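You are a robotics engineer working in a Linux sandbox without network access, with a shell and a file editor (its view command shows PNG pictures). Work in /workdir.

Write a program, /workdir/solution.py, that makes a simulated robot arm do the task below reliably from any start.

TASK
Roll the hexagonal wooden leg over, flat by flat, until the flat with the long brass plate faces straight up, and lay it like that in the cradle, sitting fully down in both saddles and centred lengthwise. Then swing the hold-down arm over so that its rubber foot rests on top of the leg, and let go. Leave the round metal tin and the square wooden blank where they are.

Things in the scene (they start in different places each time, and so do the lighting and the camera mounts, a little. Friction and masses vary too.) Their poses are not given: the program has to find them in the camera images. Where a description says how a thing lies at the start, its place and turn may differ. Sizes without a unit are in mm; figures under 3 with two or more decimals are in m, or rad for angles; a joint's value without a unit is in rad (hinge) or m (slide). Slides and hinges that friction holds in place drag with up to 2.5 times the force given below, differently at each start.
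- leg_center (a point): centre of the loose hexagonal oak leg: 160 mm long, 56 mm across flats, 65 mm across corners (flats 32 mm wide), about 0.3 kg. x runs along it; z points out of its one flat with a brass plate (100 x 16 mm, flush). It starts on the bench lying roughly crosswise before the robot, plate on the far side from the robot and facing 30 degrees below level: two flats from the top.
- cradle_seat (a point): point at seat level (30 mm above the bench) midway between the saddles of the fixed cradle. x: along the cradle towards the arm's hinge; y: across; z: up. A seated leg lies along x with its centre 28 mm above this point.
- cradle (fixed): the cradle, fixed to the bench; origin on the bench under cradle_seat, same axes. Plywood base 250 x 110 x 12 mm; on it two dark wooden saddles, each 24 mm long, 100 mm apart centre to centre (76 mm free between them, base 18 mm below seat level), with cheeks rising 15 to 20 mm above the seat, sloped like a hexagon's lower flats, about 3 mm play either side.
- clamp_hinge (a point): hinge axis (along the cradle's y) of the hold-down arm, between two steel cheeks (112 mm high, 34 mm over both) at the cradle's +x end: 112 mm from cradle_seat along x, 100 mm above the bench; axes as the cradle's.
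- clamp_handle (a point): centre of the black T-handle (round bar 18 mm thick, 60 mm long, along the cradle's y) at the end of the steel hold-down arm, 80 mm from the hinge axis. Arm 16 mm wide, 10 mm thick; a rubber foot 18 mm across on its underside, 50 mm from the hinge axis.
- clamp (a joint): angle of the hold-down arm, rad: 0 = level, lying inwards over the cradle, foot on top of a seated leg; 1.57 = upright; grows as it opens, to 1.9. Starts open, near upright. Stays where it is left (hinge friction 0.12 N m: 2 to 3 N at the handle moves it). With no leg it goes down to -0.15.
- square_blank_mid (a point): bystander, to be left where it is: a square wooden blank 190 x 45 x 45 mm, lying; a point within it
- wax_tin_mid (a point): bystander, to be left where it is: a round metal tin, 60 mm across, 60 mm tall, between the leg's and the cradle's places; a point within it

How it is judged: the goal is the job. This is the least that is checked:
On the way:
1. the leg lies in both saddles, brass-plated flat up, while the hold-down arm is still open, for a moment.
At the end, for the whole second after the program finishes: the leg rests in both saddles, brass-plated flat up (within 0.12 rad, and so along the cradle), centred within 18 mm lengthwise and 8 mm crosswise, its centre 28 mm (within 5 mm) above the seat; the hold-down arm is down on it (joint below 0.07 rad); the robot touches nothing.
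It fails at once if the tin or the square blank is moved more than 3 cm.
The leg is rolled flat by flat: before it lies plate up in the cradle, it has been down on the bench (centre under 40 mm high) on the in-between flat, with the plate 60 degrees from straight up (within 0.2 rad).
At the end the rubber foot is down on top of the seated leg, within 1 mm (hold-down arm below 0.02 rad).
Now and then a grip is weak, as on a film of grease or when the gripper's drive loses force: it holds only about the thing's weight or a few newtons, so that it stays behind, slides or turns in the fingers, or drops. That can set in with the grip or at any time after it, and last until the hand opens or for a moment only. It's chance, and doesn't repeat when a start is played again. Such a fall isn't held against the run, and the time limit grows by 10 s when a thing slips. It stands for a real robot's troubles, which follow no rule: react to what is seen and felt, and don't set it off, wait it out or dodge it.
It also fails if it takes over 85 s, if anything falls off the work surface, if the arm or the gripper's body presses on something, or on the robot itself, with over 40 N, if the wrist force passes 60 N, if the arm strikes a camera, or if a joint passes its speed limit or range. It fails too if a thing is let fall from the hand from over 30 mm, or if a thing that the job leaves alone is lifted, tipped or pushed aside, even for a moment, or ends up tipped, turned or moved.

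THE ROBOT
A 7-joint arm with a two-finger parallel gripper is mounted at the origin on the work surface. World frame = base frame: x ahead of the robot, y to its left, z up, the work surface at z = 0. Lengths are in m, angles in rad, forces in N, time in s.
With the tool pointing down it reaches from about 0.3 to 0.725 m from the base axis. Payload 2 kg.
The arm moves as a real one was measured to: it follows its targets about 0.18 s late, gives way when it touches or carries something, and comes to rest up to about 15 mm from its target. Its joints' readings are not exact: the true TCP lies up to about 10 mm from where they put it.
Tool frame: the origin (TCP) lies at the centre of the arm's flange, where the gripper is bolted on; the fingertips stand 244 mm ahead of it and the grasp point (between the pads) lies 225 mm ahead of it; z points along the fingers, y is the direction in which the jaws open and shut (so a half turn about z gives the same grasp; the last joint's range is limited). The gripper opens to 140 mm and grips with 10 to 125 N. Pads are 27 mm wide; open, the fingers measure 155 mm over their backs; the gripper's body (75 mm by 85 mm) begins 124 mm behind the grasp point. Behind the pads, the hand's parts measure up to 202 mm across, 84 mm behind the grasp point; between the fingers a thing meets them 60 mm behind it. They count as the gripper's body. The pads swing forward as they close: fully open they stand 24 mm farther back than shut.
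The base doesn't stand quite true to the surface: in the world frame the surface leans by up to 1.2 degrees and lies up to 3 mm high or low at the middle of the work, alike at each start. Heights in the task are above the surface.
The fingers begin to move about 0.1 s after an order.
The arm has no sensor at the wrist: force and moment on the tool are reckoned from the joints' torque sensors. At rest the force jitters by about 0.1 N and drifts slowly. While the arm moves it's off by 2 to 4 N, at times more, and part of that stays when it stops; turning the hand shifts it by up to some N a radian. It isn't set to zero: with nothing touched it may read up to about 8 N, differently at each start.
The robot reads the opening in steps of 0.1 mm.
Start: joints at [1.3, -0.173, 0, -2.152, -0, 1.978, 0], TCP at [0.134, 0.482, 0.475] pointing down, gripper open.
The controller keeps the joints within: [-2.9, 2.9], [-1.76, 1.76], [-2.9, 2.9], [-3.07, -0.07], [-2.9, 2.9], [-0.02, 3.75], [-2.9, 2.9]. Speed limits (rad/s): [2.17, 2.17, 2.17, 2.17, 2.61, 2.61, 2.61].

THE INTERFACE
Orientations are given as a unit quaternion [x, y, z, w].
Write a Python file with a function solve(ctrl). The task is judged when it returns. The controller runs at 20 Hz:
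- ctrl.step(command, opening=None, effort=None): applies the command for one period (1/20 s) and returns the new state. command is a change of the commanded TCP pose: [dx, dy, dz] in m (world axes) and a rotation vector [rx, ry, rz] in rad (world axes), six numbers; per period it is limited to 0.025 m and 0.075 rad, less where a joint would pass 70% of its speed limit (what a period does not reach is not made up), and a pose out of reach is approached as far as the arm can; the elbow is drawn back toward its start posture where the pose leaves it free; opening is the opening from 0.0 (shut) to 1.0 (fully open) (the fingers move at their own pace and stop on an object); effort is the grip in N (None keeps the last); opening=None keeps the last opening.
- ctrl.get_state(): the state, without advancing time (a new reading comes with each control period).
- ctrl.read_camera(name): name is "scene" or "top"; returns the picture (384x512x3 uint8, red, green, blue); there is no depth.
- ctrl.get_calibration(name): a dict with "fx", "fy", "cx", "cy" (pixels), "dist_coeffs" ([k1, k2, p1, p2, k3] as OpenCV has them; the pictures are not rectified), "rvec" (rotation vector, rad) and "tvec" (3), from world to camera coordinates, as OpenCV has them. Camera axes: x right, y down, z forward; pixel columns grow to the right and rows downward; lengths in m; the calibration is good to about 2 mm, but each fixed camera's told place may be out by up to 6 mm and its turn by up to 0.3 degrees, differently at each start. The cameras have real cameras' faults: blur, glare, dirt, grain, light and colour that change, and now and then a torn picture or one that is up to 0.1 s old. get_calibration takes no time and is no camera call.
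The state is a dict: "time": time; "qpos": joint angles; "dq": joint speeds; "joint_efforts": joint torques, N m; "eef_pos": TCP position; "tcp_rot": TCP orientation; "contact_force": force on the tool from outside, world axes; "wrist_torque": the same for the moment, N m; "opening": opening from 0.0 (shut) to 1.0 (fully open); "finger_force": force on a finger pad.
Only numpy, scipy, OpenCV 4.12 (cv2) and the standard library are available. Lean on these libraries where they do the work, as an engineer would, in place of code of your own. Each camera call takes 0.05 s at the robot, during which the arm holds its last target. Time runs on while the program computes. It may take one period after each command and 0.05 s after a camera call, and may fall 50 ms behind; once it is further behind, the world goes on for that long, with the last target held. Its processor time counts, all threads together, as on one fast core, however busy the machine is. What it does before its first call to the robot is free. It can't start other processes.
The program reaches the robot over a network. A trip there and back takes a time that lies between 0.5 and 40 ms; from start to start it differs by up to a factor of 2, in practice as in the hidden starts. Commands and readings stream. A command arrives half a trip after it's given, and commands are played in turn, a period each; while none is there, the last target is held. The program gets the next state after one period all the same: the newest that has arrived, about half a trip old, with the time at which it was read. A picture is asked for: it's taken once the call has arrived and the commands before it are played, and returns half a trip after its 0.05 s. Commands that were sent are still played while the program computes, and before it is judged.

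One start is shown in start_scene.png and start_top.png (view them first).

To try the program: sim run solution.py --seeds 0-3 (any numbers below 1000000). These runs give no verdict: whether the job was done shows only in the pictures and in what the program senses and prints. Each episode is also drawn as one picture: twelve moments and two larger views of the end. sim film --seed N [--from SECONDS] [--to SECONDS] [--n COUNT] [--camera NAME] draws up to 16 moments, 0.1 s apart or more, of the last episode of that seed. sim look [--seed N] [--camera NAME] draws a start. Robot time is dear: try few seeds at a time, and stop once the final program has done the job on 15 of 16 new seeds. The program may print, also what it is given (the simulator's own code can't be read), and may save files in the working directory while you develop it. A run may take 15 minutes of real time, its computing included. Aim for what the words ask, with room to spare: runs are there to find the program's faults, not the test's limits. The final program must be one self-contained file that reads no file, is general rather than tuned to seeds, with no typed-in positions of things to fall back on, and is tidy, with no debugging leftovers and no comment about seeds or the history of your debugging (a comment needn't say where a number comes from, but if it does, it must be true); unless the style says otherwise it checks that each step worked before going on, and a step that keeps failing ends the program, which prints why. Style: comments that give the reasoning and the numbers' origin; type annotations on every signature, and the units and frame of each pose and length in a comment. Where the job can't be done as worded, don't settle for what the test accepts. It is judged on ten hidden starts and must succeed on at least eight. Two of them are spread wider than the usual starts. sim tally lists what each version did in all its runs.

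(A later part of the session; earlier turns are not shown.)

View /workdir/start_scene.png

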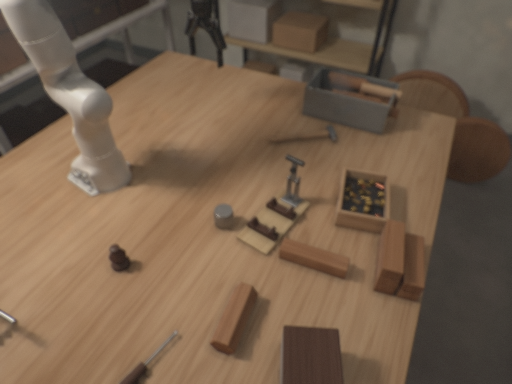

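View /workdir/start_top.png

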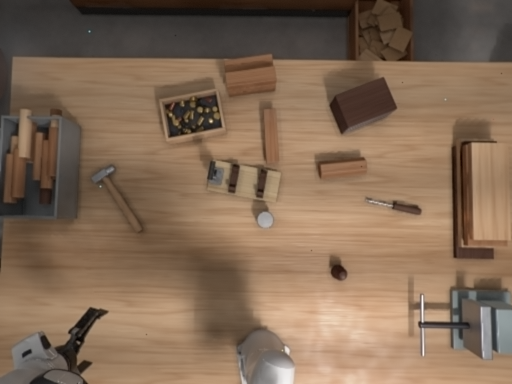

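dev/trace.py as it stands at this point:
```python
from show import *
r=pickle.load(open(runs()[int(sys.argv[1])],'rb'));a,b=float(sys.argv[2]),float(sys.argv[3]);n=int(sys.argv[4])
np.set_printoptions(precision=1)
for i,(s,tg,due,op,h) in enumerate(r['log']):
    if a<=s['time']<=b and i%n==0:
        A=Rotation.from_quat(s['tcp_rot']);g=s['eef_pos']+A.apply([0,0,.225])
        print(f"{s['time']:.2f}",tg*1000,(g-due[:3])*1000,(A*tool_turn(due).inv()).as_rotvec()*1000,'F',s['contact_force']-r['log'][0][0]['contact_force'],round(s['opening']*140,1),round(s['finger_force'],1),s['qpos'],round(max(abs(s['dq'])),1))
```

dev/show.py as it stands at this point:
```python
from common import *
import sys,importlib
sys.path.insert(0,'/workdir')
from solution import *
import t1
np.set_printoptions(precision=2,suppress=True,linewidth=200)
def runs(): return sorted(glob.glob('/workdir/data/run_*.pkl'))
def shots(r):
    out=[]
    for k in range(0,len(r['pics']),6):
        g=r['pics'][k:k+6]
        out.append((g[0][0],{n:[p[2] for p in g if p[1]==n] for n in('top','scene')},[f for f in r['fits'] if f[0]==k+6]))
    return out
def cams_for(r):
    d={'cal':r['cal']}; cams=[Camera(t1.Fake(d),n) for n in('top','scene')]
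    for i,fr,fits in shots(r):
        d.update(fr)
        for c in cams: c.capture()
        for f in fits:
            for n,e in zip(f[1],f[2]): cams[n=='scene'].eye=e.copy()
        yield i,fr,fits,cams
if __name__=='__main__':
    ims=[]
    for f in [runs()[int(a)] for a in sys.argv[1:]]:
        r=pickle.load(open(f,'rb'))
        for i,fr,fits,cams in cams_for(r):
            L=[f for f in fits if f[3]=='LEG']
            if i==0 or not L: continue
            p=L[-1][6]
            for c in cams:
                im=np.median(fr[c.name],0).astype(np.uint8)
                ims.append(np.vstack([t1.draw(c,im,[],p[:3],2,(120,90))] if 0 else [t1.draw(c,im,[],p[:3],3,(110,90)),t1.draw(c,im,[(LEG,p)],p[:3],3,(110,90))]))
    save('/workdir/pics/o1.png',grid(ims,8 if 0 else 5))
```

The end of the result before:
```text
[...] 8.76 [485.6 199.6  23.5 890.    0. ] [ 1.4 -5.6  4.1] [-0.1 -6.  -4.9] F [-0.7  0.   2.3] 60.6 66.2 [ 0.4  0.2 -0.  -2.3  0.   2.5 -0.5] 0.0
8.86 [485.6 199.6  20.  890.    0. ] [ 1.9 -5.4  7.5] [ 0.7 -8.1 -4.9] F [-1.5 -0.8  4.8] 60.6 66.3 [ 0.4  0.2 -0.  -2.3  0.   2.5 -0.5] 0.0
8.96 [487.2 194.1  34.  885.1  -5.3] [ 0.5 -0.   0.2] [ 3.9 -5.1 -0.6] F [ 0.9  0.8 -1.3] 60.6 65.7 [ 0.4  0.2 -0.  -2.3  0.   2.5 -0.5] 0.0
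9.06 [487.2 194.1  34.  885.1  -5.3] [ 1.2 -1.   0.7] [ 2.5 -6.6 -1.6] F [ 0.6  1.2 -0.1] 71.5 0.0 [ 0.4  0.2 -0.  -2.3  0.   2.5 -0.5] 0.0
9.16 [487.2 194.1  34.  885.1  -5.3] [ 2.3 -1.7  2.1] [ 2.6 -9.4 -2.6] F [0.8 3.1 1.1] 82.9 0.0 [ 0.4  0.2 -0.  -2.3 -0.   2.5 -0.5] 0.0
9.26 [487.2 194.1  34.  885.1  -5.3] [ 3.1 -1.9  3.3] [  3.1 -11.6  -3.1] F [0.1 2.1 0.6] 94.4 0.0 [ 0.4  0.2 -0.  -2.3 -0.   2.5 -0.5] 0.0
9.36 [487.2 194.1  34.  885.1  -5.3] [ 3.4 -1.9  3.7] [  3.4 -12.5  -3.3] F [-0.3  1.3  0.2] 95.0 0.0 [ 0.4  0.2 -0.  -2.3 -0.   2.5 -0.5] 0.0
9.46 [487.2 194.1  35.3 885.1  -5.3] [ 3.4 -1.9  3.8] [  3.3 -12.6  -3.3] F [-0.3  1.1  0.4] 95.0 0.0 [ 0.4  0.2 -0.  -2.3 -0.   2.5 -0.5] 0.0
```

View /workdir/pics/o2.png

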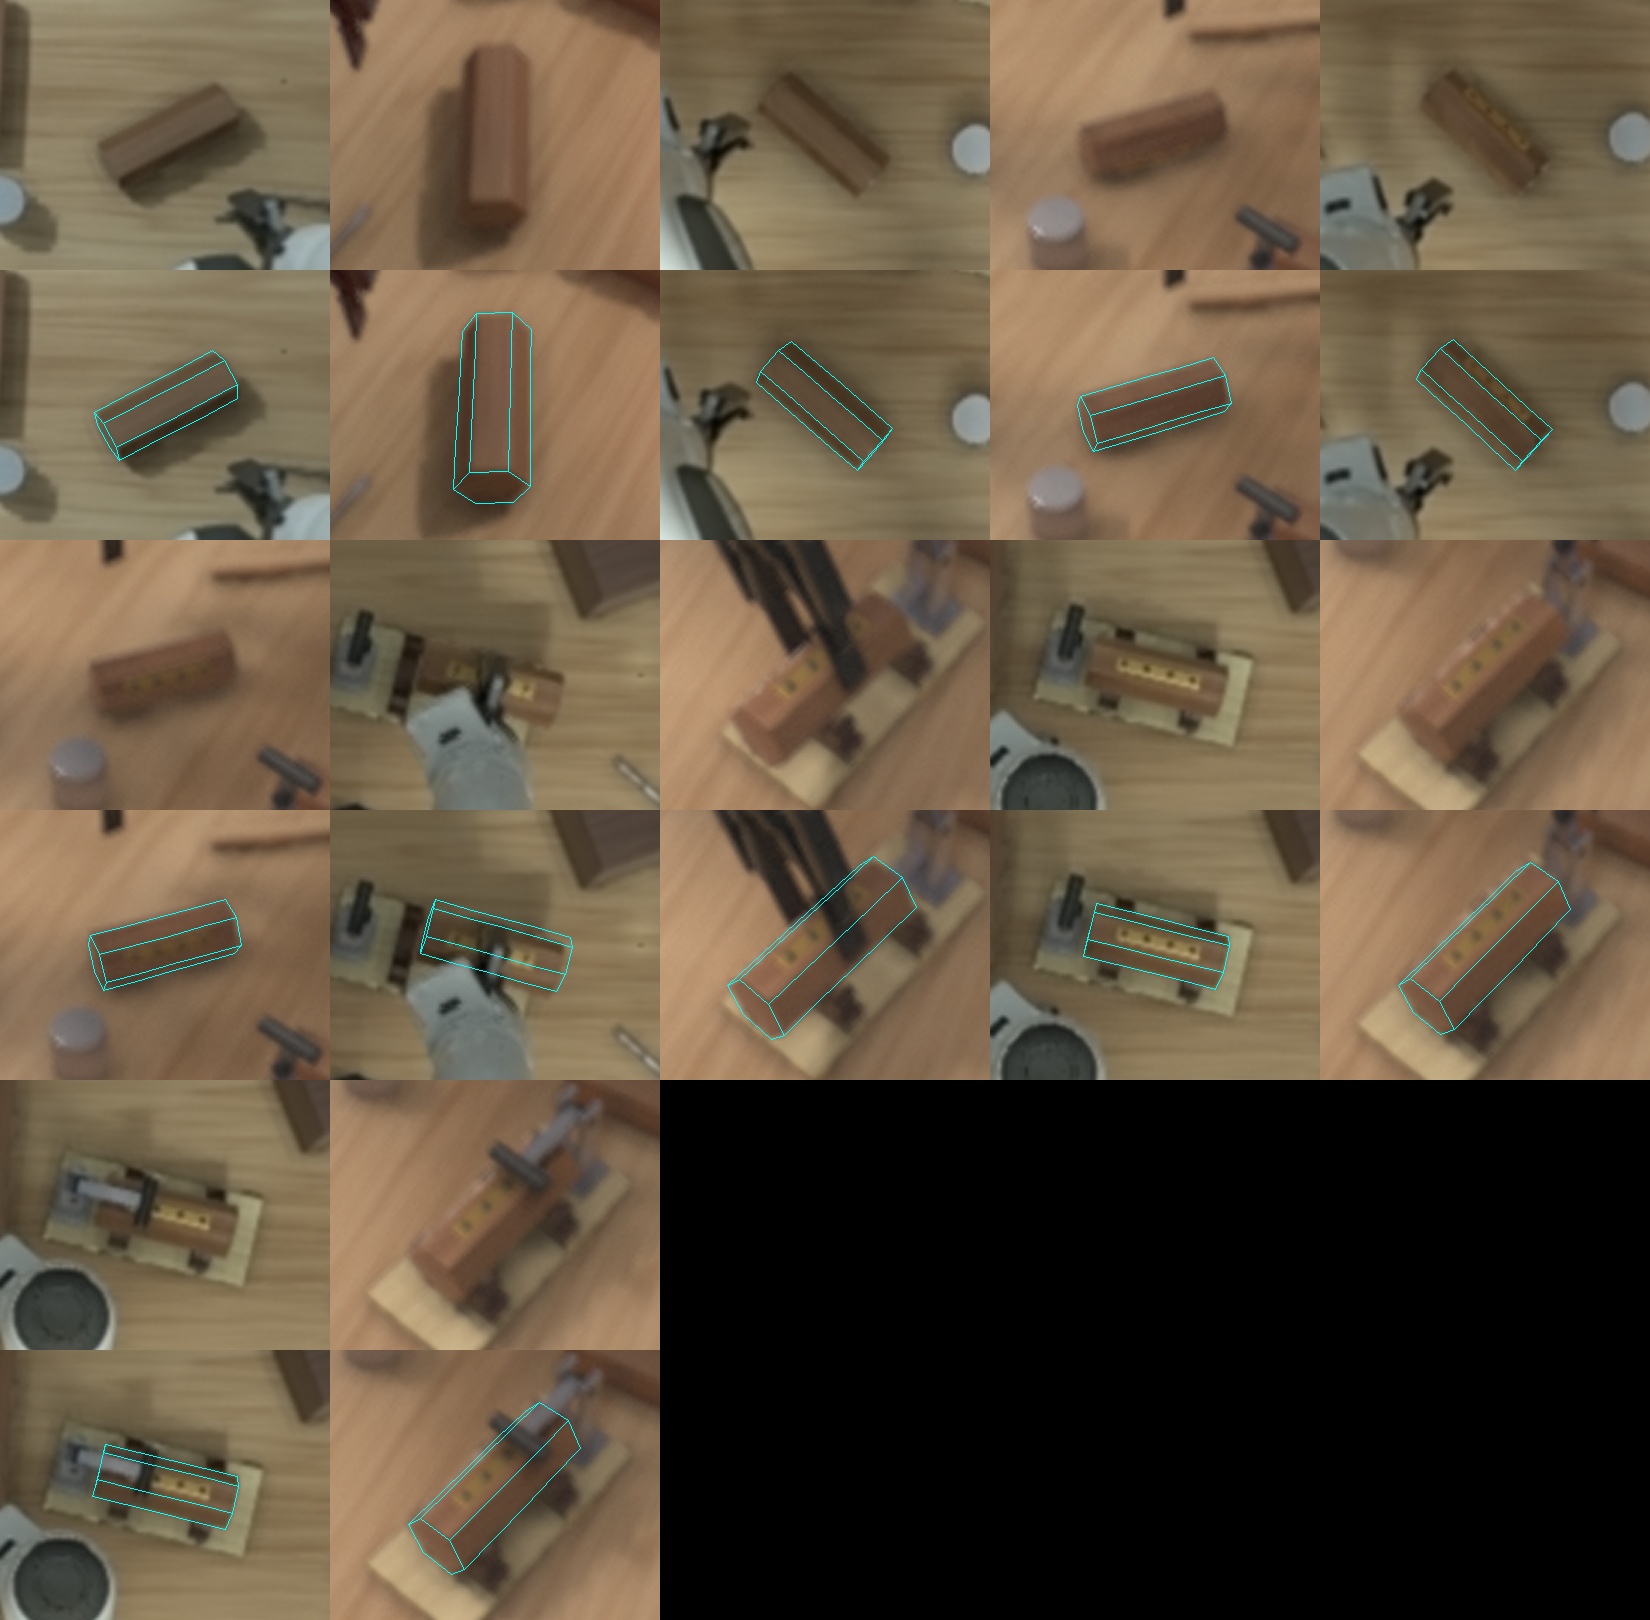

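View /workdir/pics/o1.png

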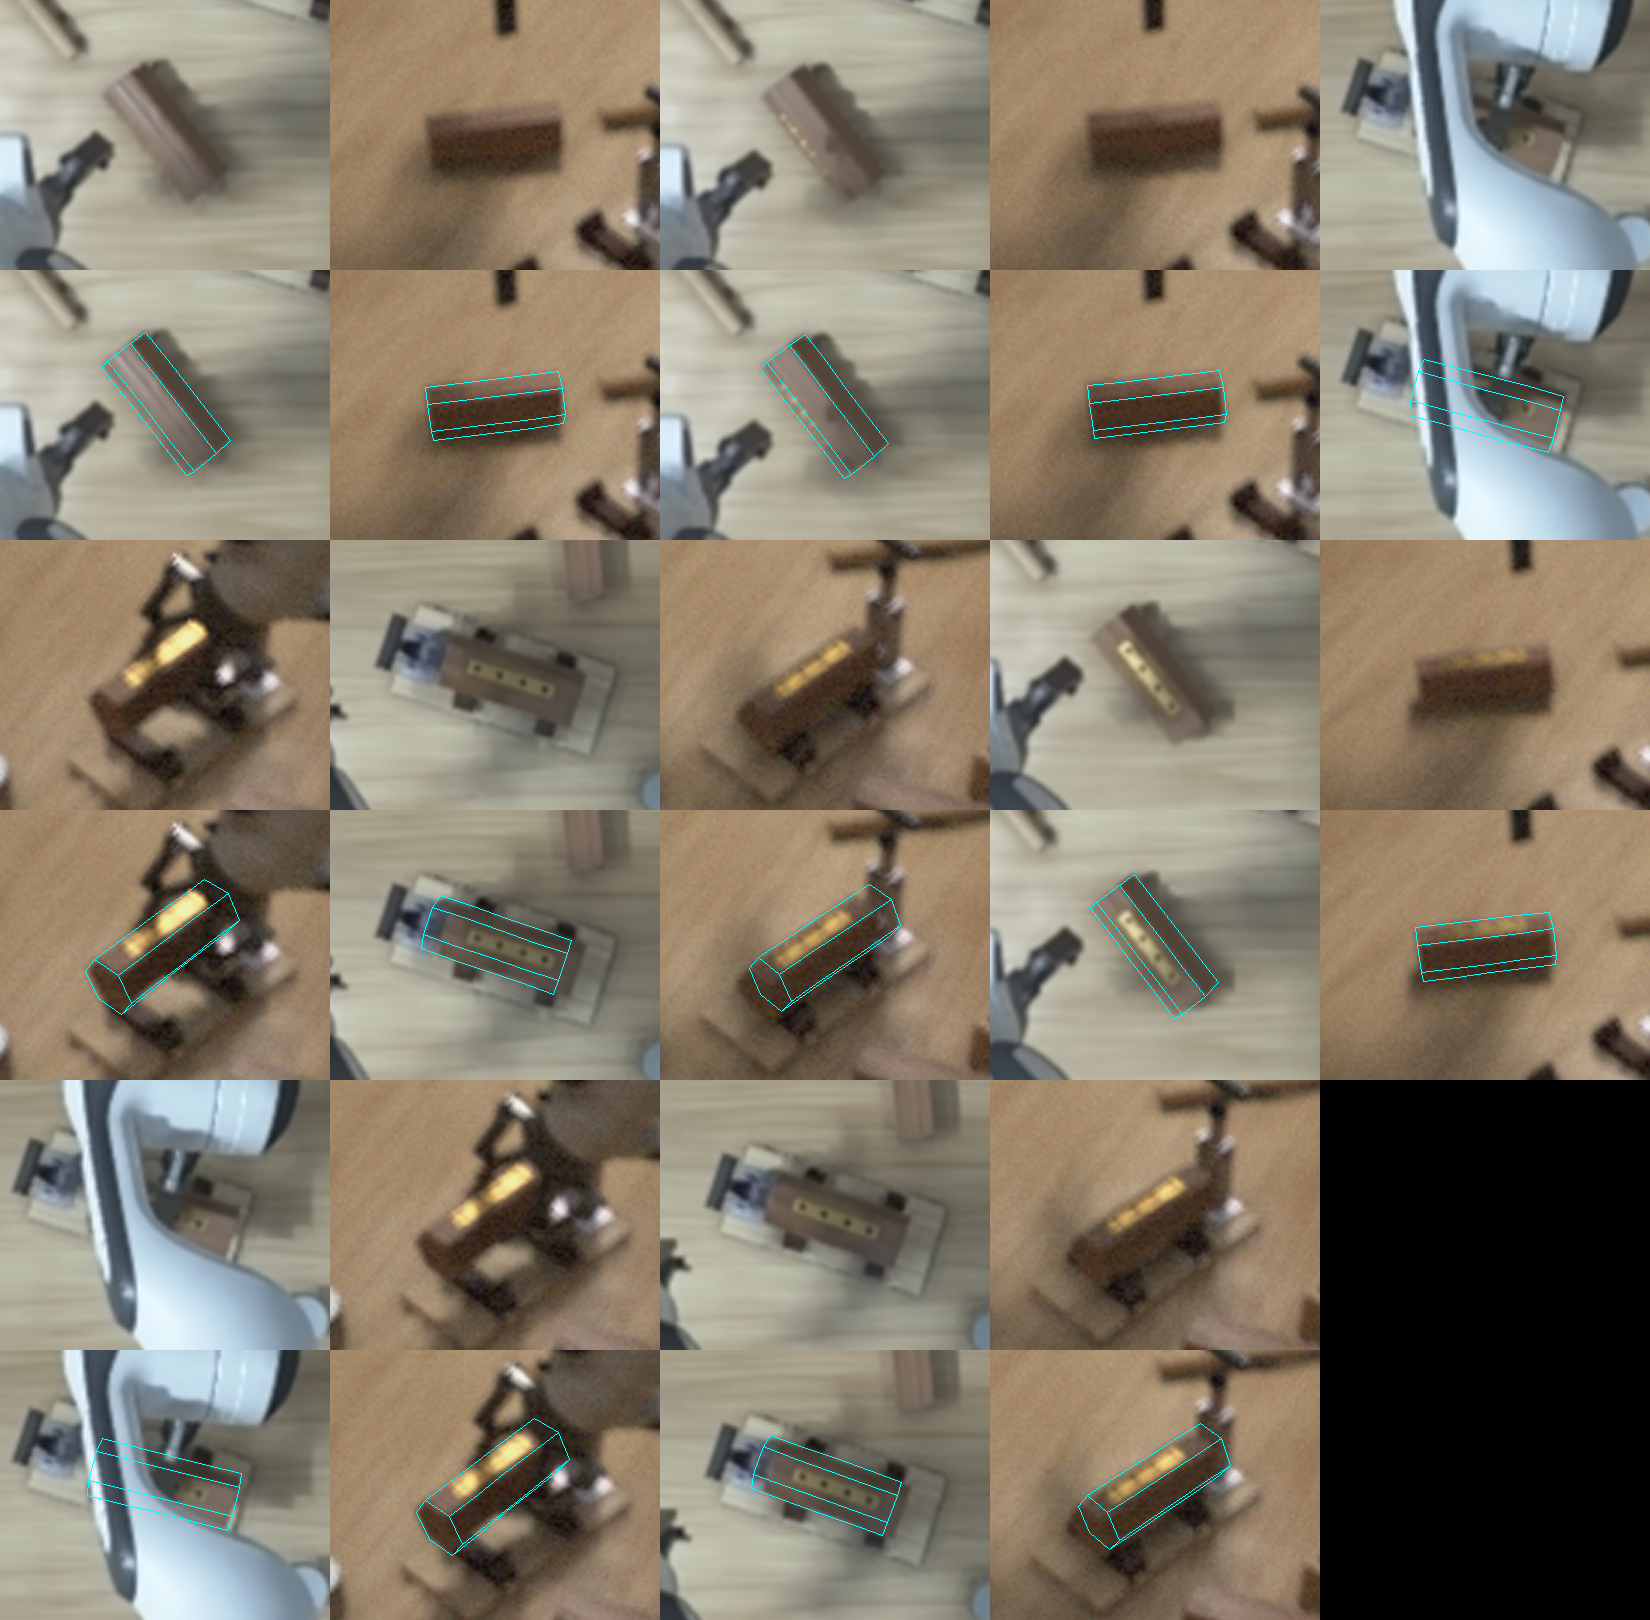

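```bash
cd /workdir/dev; python3 trace.py -4 13 16 4; python3 trace.py -3 26.5 37 4 | cut -c1-150; cat > hue.py <<'E'
from show import *
ims=[]
for f in runs()[-5:]:
    r=pickle.load(open(f,'rb'));n=0
    for k,(i,fr,fits,cams) in enumerate(cams_for(r)):
        L=[f for f in fits if f[3]=='LEG']
        if k not in(2,3,4) or not L: continue
        p=L[-1][4]
        for c in cams:
            F=cv2.GaussianBlur(c.features,(0,0),.7);h=F[...,1]/np.maximum(F[...,0],.15);s=F[...,2]/np.maximum(F[...,0],.15)
            o=c.project(p[:3]).round()
            cr=lambda x:cv2.resize(cv2.getRectSubPix(x.clip(0,255).astype(np.uint8),(110,90),tuple(map(float,o))),None,fx=2.4,fy=2.4,interpolation=cv2.INTER_CUBIC)
            im=cv2.undistort(np.median(fr[c.name],0).astype(np.uint8),c.matrix,c.distortion)
            ims.append(np.vstack([cr(im),cr(np.dstack([128+h*150]*3))]))
save('/workdir/pics/o1.png',grid(ims,6))
E
python3 hue.py
```

View /workdir/pics/o1.png

```text
13.01 [  448.7  -262.8   150.  -1271.5     0. ] [-1.4 -5.1  7.3] [ 7.5  4.6 -3.1] F [-1.7 -2.3 -1.5] 95.0 0.0 [-0.4 -0.  -0.1 -2.2  0.   2.2  0.7] 0.2
13.61 [  456.9  -259.    148.5 -1262.4   -23.4] [-3.2  2.2  1.9] [13.1 12.6  7. ] F [-0.8 -3.3 -3.1] 94.0 0.0 [-0.4 -0.  -0.1 -2.2  0.   2.2  0.7] 0.1
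13.81 [  501.3  -238.4   140.8 -1213.3  -150. ] [-7.5  7.2  3.2] [ 3.7  4.4 34. ] F [-3.1 -4.1 -2. ] 94.0 0.0 [-0.4  0.  -0.  -2.2 -0.   2.2  0.8] 0.5
14.01 [  553.9  -214.    132.7 -1155.   -300. ] [-8.9 15.5  8.3] [ 3.5  0.4 51.2] F [-0.9 -2.7 -0.7] 94.0 0.0 [-0.4  0.2  0.  -2.  -0.1  2.   0.9] 1.3
14.21 [  605.6  -190.    124.6 -1097.8  -447.4] [-16.   18.    3.3] [21.3 -5.3 46.6] F [-0.3 -2.1  0.8] 94.0 0.0 [-0.3  0.4  0.  -1.7 -0.2  1.9  0.9] 1.4
14.41 [  631.5  -178.    117.6 -1069.1  -521.3] [-38.5  10.2 -10.1] [47.1 -5.8 24.4] F [-1.  -2.2 -2.9] 94.0 0.0 [-0.2  0.6  0.  -1.5 -0.3  1.7  1. ] 1.3
14.61 [  632.3  -177.6   116.8 -1068.3  -523.6] [-26.3   1.8  -6.4] [ 44.9 -39.7   6. ] F [-0.9 -1.2 -3.4] 94.0 0.0 [-0.2  0.7  0.  -1.2 -0.3  1.6  1. ] 1.1
14.81 [  632.3  -177.6   116.8 -1068.3  -523.6] [-16.9  -4.4   5.2] [ 22.9 -16.8 -22.9] F [ 0.5 -4.   0.7] 94.0 0.0 [-0.1  0.9  0.  -1.  -0.3  1.4  1. ] 1.1
15.01 [  632.3  -177.6   116.8 -1068.3  -523.6] [-24.3  -4.7 -14.7] [  6.   61.9 -41.2] F [-2.4 -2.4 -3.7] 94.0 0.0 [-0.1  1.  -0.  -0.8 -0.3  1.3  1. ] 1.0
15.21 [  632.3  -177.6   116.8 -1068.3  -523.6] [  7.8 -10.5  -8.3] [-27.7  -8.2 -19.3] F [-1.7 -3.4 -1.8] 94.0 0.0 [-0.1  1.1 -0.1 -0.6 -0.3  1.3  0.9] 0.5
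15.41 [  632.3  -177.6   116.8 -1068.3  -523.6] [23.6 -2.1 17.5] [-29.6 -58.1   3. ] F [-0.2 -2.7 -0.9] 94.0 0.0 [-0.1  1.1 -0.1 -0.6 -0.3  1.3  0.9] 0.1
26.61 [528.5 217.4  38.8 121.9 527.9] [ 3.   3.  -1.5] [ 14.2  -2.4 -10.6] F [-2.5 -2.2  0. ] 56.2 8.9 [ 0.2  0.3 -0.  -2.2  0.8  2.4 -0.6] 0.1
26.81 [528.5 217.4  38.8 121.9 527.9] [ 3.8  3.3 -0.8] [ 16.7  -4.3 -12.2] F [-2.5 -3.2 -2.8] 53.4 61.4 [ 0.2  0.3  0.  -2.2  0.8  2.4 -0.6] 0.1
27.01 [528.5 217.4  39.1 121.9 527.9] [ 3.8  3.7 -0.8] [ 18.5  -4.3 -11.5] F [-2.2 -2.8 -2.7] 53.4 61.4 [ 0.2  0.3  0.  -2.2  0.8  2.4 -0.6] 0.1
27.21 [528.5 217.4  49.6 121.9 527.9] [ 3.   3.5 -2.5] [15.3 -6.  -2.8] F [-1.5 -0.9 -3.1] 53.4 61.4 [ 0.1  0.3  0.  -2.2  0.8  2.4 -0.6] 0.1
27.41 [528.5 217.4  56.8 121.9 527.9] [ 3.7  0.2 -9.6] [  1.7 -16.   15.6] F [-1.4 -3.5 -3.6] 53.4 61.3 [ 0.1  0.3  0.  -2.2  0.8  2.4 -0.6] 0.1
27.61 [528.5 217.5  56.8 121.9 518.5] [ 5.5 -1.5 -7.4] [ -4.4 -19.8  14.9] F [-2.2 -2.  -4.6] 53.4 61.3 [ 0.1  0.3  0.  -2.2  0.8  2.4 -0.6] 0.1
27.81 [528.8 219.1  56.7 121.9 415.4] [ 3.5 -3.1 -2.8] [-12.9  -7.1  14.3] F [-1.7 -2.2 -5.2] 53.4 61.3 [ 0.1  0.3  0.  -2.2  0.7  2.4 -0.5] 0.6
28.01 [529.1 221.3  56.6 121.9 265.4] [-0.2 -4.3 -0.4] [-24.2  10.2  22.7] F [-0. -2. -5.] 53.4 61.2 [ 0.2  0.3  0.  -2.2  0.5  2.4 -0.3] 1.1
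28.21 [529.4 223.5  56.5 121.9 115.4] [-5.8  2.5  0.8] [-30.6  15.7  28.2] F [-1.6 -0.9 -3.5] 53.4 61.2 [ 0.3  0.3  0.  -2.2  0.3  2.4 -0.1] 1.2
28.41 [529.8 225.7  56.4 121.9 -34.6] [-12.2   4.   -0. ] [-30.6  11.7  25.8] F [-2.1 -1.1 -4. ] 53.4 61.2 [ 0.4  0.3  0.  -2.2  0.1  2.4  0.2] 1.1
28.61 [ 530.1  227.9   56.3  121.9 -184.6] [-16.4   2.3   4. ] [-22.6   7.6  20.9] F [-2.  -0.9 -4.1] 53.4 61.2 [ 0.5  0.3 -0.  -2.1 -0.1  2.4  0.4] 0
28.81 [ 530.5  230.1   56.2  121.9 -334.6] [-18.3   0.9   6.5] [-15.5  10.7  14.5] F [-0.  -1.1 -2.5] 53.4 61.2 [ 0.5  0.3 -0.  -2.1 -0.2  2.3  0.5] 0
29.01 [ 530.8  232.1   56.2  121.9 -475.5] [-18.4   0.4   4.9] [-9.5 14.9  8.5] F [-1.3 -2.  -3.4] 53.4 61.3 [ 0.6  0.4 -0.  -2.  -0.3  2.1  0.7] 0.6
29.21 [ 530.9  232.8   56.1  121.9 -523.5] [-16.6   3.    1.1] [ 7.3 15.5  3.2] F [-3.  -1.4 -3.9] 53.4 61.3 [ 0.7  0.4 -0.1 -1.9 -0.4  2.   0.7] 0.3
29.41 [ 530.9  232.8   59.9  121.9 -523.6] [-9.7  4.  -1.6] [15.7  9.5 -2.6] F [-2.7 -1.1 -4.3] 53.4 61.3 [ 0.7  0.5 -0.1 -1.8 -0.4  2.   0.8] 0.2
29.61 [ 530.9  232.8  101.1  121.9 -523.6] [ 0.9 -0.9  0.7] [  6.8  -2.3 -17.5] F [-1.1 -1.4 -6. ] 53.4 61.3 [ 0.7  0.5 -0.1 -1.8 -0.4  2.   0.8] 0.3
29.81 [ 530.9  232.8  161.1  121.9 -523.6] [ 8.5 -0.3  2.4] [ -4.3 -19.2 -34.2] F [-1.3 -0.4 -5.1] 53.4 61.3 [ 0.7  0.5 -0.1 -1.7 -0.4  1.9  0.7] 0.6
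30.01 [ 530.2  232.   220.   118.5 -523.6] [10.4  1.1 13.4] [ -7.3 -31.7 -32.4] F [-2.1  0.5 -4.3] 53.4 61.3 [ 0.7  0.4 -0.1 -1.7 -0.4  1.8  0.7] 0.6
30.21 [ 509.5  209.1  249.1   28.5 -523.6] [ 7.9 -3.2 17.7] [-12.6 -39.8 -38.8] F [-1.3  1.4 -1.2] 53.4 61.4 [ 0.7  0.3 -0.1 -1.6 -0.4  1.6  0.7] 0.5
30.41 [ 469.9  165.1  250.  -144.  -523.6] [10.8 -7.  16.6] [-28.3 -23.  -28.3] F [-0.9  1.5 -2.1] 53.4 61.4 [ 0.7  0.3 -0.1 -1.6 -0.4  1.6  0.7] 0.4
30.61 [ 429.8  120.5  250.  -319.1 -523.6] [ 13.8 -10.   10.3] [-40.3  -4.2 -27.7] F [-1.2  0.1 -3.8] 53.4 61.4 [ 0.7  0.2 -0.2 -1.8 -0.4  1.5  0.8] 0
30.81 [ 389.6   75.9  250.  -494.1 -523.6] [ 13.3 -14.    8.1] [-43.8   8.2 -30.3] F [ 0.3 -0.1 -4.2] 53.4 61.4 [ 0.7  0.1 -0.2 -1.9 -0.4  1.5  0.9] 0
31.01 [ 349.5   31.3  250.  -669.1 -523.6] [ 10.6 -17.    9.4] [-40.8  14.6 -31.8] F [-1.6 -0.5 -4.2] 53.4 61.4 [ 0.6 -0.1 -0.2 -2.  -0.3  1.5  1. ] 0
31.21 [ 314.2  -13.8  250.  -844.2 -523.6] [  7.4 -19.8   9.9] [-36.9  19.2 -32.2] F [-2.8 -0.6 -3.2] 53.4 61.4 [ 0.6 -0.2 -0.2 -2.2 -0.3  1.5  1.1] 0
31.41 [  322.4   -64.    250.  -1019.2  -523.6] [  5.7 -21.4   8.9] [-26.4  16.  -30.5] F [-3.2  1.7 -3.3] 53.4 61.4 [ 0.5 -0.3 -0.3 -2.2 -0.3  1.5  1
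31.61 [  351.4  -116.5   250.  -1194.2  -523.6] [ -4.4 -21.4   5.6] [-12.3   4.3 -26.4] F [-3.8  0.8 -3.9] 53.4 61.4 [ 0.4 -0.2 -0.3 -2.2 -0.3  1.5  1
31.81 [  380.4  -169.    250.  -1369.3  -523.6] [-10.5 -17.7   3.8] [ -5.6  -9.8 -33. ] F [-2.6  0.6 -3.7] 53.4 61.4 [ 0.3 -0.1 -0.4 -2.1 -0.3  1.5  1
32.01 [  409.4  -221.6   250.  -1544.3  -523.6] [ -7.  -14.    1.4] [-10.5 -24.3 -42.5] F [-2.9  1.8 -3.6] 53.4 61.4 [ 0.2  0.  -0.4 -1.9 -0.2  1.5  1
32.21 [  438.3  -274.1   250.  -1719.3  -523.6] [ -6.4 -11.9   0.6] [-14.6 -20.8 -51.3] F [-1.3  0.4 -3.1] 53.4 61.4 [ 0.   0.2 -0.5 -1.7 -0.1  1.4  1
32.41 [  462.4  -317.8   239.8 -1864.7  -523.6] [-17.3  -3.2  -5.8] [  5.    6.6 -41.1] F [-3.6 -1.  -2.6] 53.4 61.4 [-0.1  0.4 -0.5 -1.4  0.   1.3  1
32.61 [  466.7  -325.6   188.7 -1890.7  -523.6] [-15.1  -2.6 -11.1] [3.1 5.7 1. ] F [-2.  -2.2 -0.7] 53.4 61.4 [-0.2  0.6 -0.5 -1.2  0.1  1.3  1.2] 0.
32.81 [  466.7  -325.6   133.8 -1890.7  -523.6] [-6.8  0.2 -9.8] [-4.3 16.8 26.9] F [-1.4 -0.3 -3.5] 53.4 61.4 [-0.2  0.7 -0.4 -1.2  0.1  1.4  1.2] 0.
33.01 [  466.7  -325.6   117.2 -1890.7  -523.6] [  0.1   3.4 -10.6] [-6.1 24.3 33.5] F [-1.1  0.9 -5.7] 53.4 61.3 [-0.3  0.7 -0.4 -1.2  0.1  1.4  1.2]
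33.21 [  466.7  -325.6   117.2 -1890.7  -523.6] [ 1.   4.1 -7.1] [ 0.8 19.6 20.6] F [-2.2 -0.2 -4.3] 53.4 61.4 [-0.3  0.8 -0.4 -1.3  0.1  1.4  1.2] 0.
33.73 [  466.6  -325.3   117.2 -1888.9  -523.6] [ 3.3 -0.4  6.2] [  8.7 -13.5  -9.5] F [-2.  -0.5 -2.6] 53.4 61.4 [-0.3  0.7 -0.3 -1.3  0.1  1.4  1.3]
33.93 [  464.1  -316.8   117.1 -1836.3  -523.6] [4.5 1.1 4.3] [  8.8 -12.1  -6. ] F [-1.9 -1.4 -4.8] 53.4 61.3 [-0.3  0.7 -0.3 -1.3  0.1  1.5  1.3] 0.
34.13 [  462.   -309.9   117.1 -1793.1  -523.6] [5.2 0.5 0.1] [  1.5  -4.9 -16.3] F [-2.8 -1.  -3.8] 53.4 61.3 [-0.3  0.7 -0.3 -1.3  0.   1.5  1.3] 0.
34.33 [  462.   -309.7   117.1 -1792.3  -523.6] [ 3.6  3.3 -0.2] [ -1.2   0.  -16.6] F [-1.8  0.8 -3.7] 53.4 61.3 [-0.3  0.7 -0.3 -1.4 -0.   1.5  1.3]
34.53 [  462.   -309.7   117.1 -1792.3  -523.6] [-0.1  3.3  1. ] [-6.6  3.3 -9.6] F [-2.3  0.6 -3.4] 53.4 61.3 [-0.3  0.6 -0.2 -1.4 -0.   1.5  1.3] 0.
34.73 [  462.   -309.7   117.1 -1792.3  -523.6] [-2.1  2.2  1. ] [-7.2  3.2 -5.9] F [-2.1  0.7 -4.4] 53.4 61.3 [-0.3  0.6 -0.2 -1.4 -0.   1.5  1.3] 0.
34.93 [  462.   -309.7   117.1 -1792.3  -523.6] [-2.6  0.9 -0. ] [-4.1  1.2 -5.2] F [-2.5 -1.1 -4.1] 53.4 61.3 [-0.3  0.6 -0.2 -1.4 -0.   1.5  1.3] 0.
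35.13 [  462.   -309.7   117.1 -1792.3  -523.6] [-2.6  0.9 -0.9] [ 0.2 -0.  -2.8] F [-2.8  0.3 -4.2] 53.4 61.3 [-0.4  0.6 -0.2 -1.4 -0.   1.5  1.3] 0.
35.33 [  462.   -309.7   116.  -1792.3  -523.6] [-2.4  1.5 -1.6] [ 3.  -0.1  1. ] F [-0.6  0.2 -3.9] 53.4 61.3 [-0.4  0.6 -0.2 -1.4 -0.   1.5  1.3] 0.
35.53 [  462.   -309.7   104.7 -1792.3  -523.6] [-1.1  1.5  0.4] [ 4.  -3.6  5.1] F [-2.4  0.4 -3.4] 53.4 61.3 [-0.4  0.6 -0.2 -1.4 -0.1  1.5  1.3] 0.
35.73 [  462.   -309.7    99.1 -1792.3  -523.6] [0.4 0.5 4.6] [ 4.4 -8.   8.3] F [-1.9  0.8 -4.2] 53.4 61.3 [-0.4  0.6 -0.2 -1.4 -0.1  1.5  1.3] 0.1
35.93 [  462.   -309.7    95.6 -1792.3  -523.6] [-0.1 -0.2  1.5] [ 6.4 -4.2 10.7] F [-0.5  0.2 -3.2] 53.4 61.3 [-0.4  0.7 -0.2 -1.4 -0.1  1.6  1.3] 0.
36.13 [  462.   -309.7    88.6 -1792.3  -523.6] [ 0.  -0.7  0.2] [ 7.8 -3.6 13.3] F [-3.8  0.9 -3.1] 53.4 61.3 [-0.4  0.7 -0.2 -1.4 -0.1  1.6  1.3] 0.
36.33 [  462.   -309.7    81.6 -1792.3  -523.6] [ 1.8 -1.3  1. ] [ 8.  -8.4 16.1] F [-1.5  0.2 -2.6] 53.4 61.4 [-0.4  0.7 -0.1 -1.4 -0.1  1.6  1.3] 0.
36.53 [  462.   -309.7    74.6 -1792.3  -523.6] [ 4.5 -1.8  2.5] [  8.  -15.4  18.4] F [ 0.8 -0.8 -0.8] 53.4 61.7 [-0.4  0.7 -0.1 -1.4 -0.1  1.6  1.3]
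36.73 [  462.   -309.7    67.6 -1792.3  -523.6] [ 5.1 -1.9  7.6] [  5.8 -16.7  12.9] F [ 1.  -0.5  3.9] 53.4 61.8 [-0.4  0.7 -0.1 -1.4 -0.1  1.6  1.3]
36.93 [  467.   -311.6    81.8 -1778.1  -508.7] [-0.2 -0.9  0.1] [ 4.9 -0.   3.4] F [-0.8 -0.4 -1.8] 64.4 0.8 [-0.4  0.7 -0.1 -1.4 -0.1  1.6  1.3] 0.1
```

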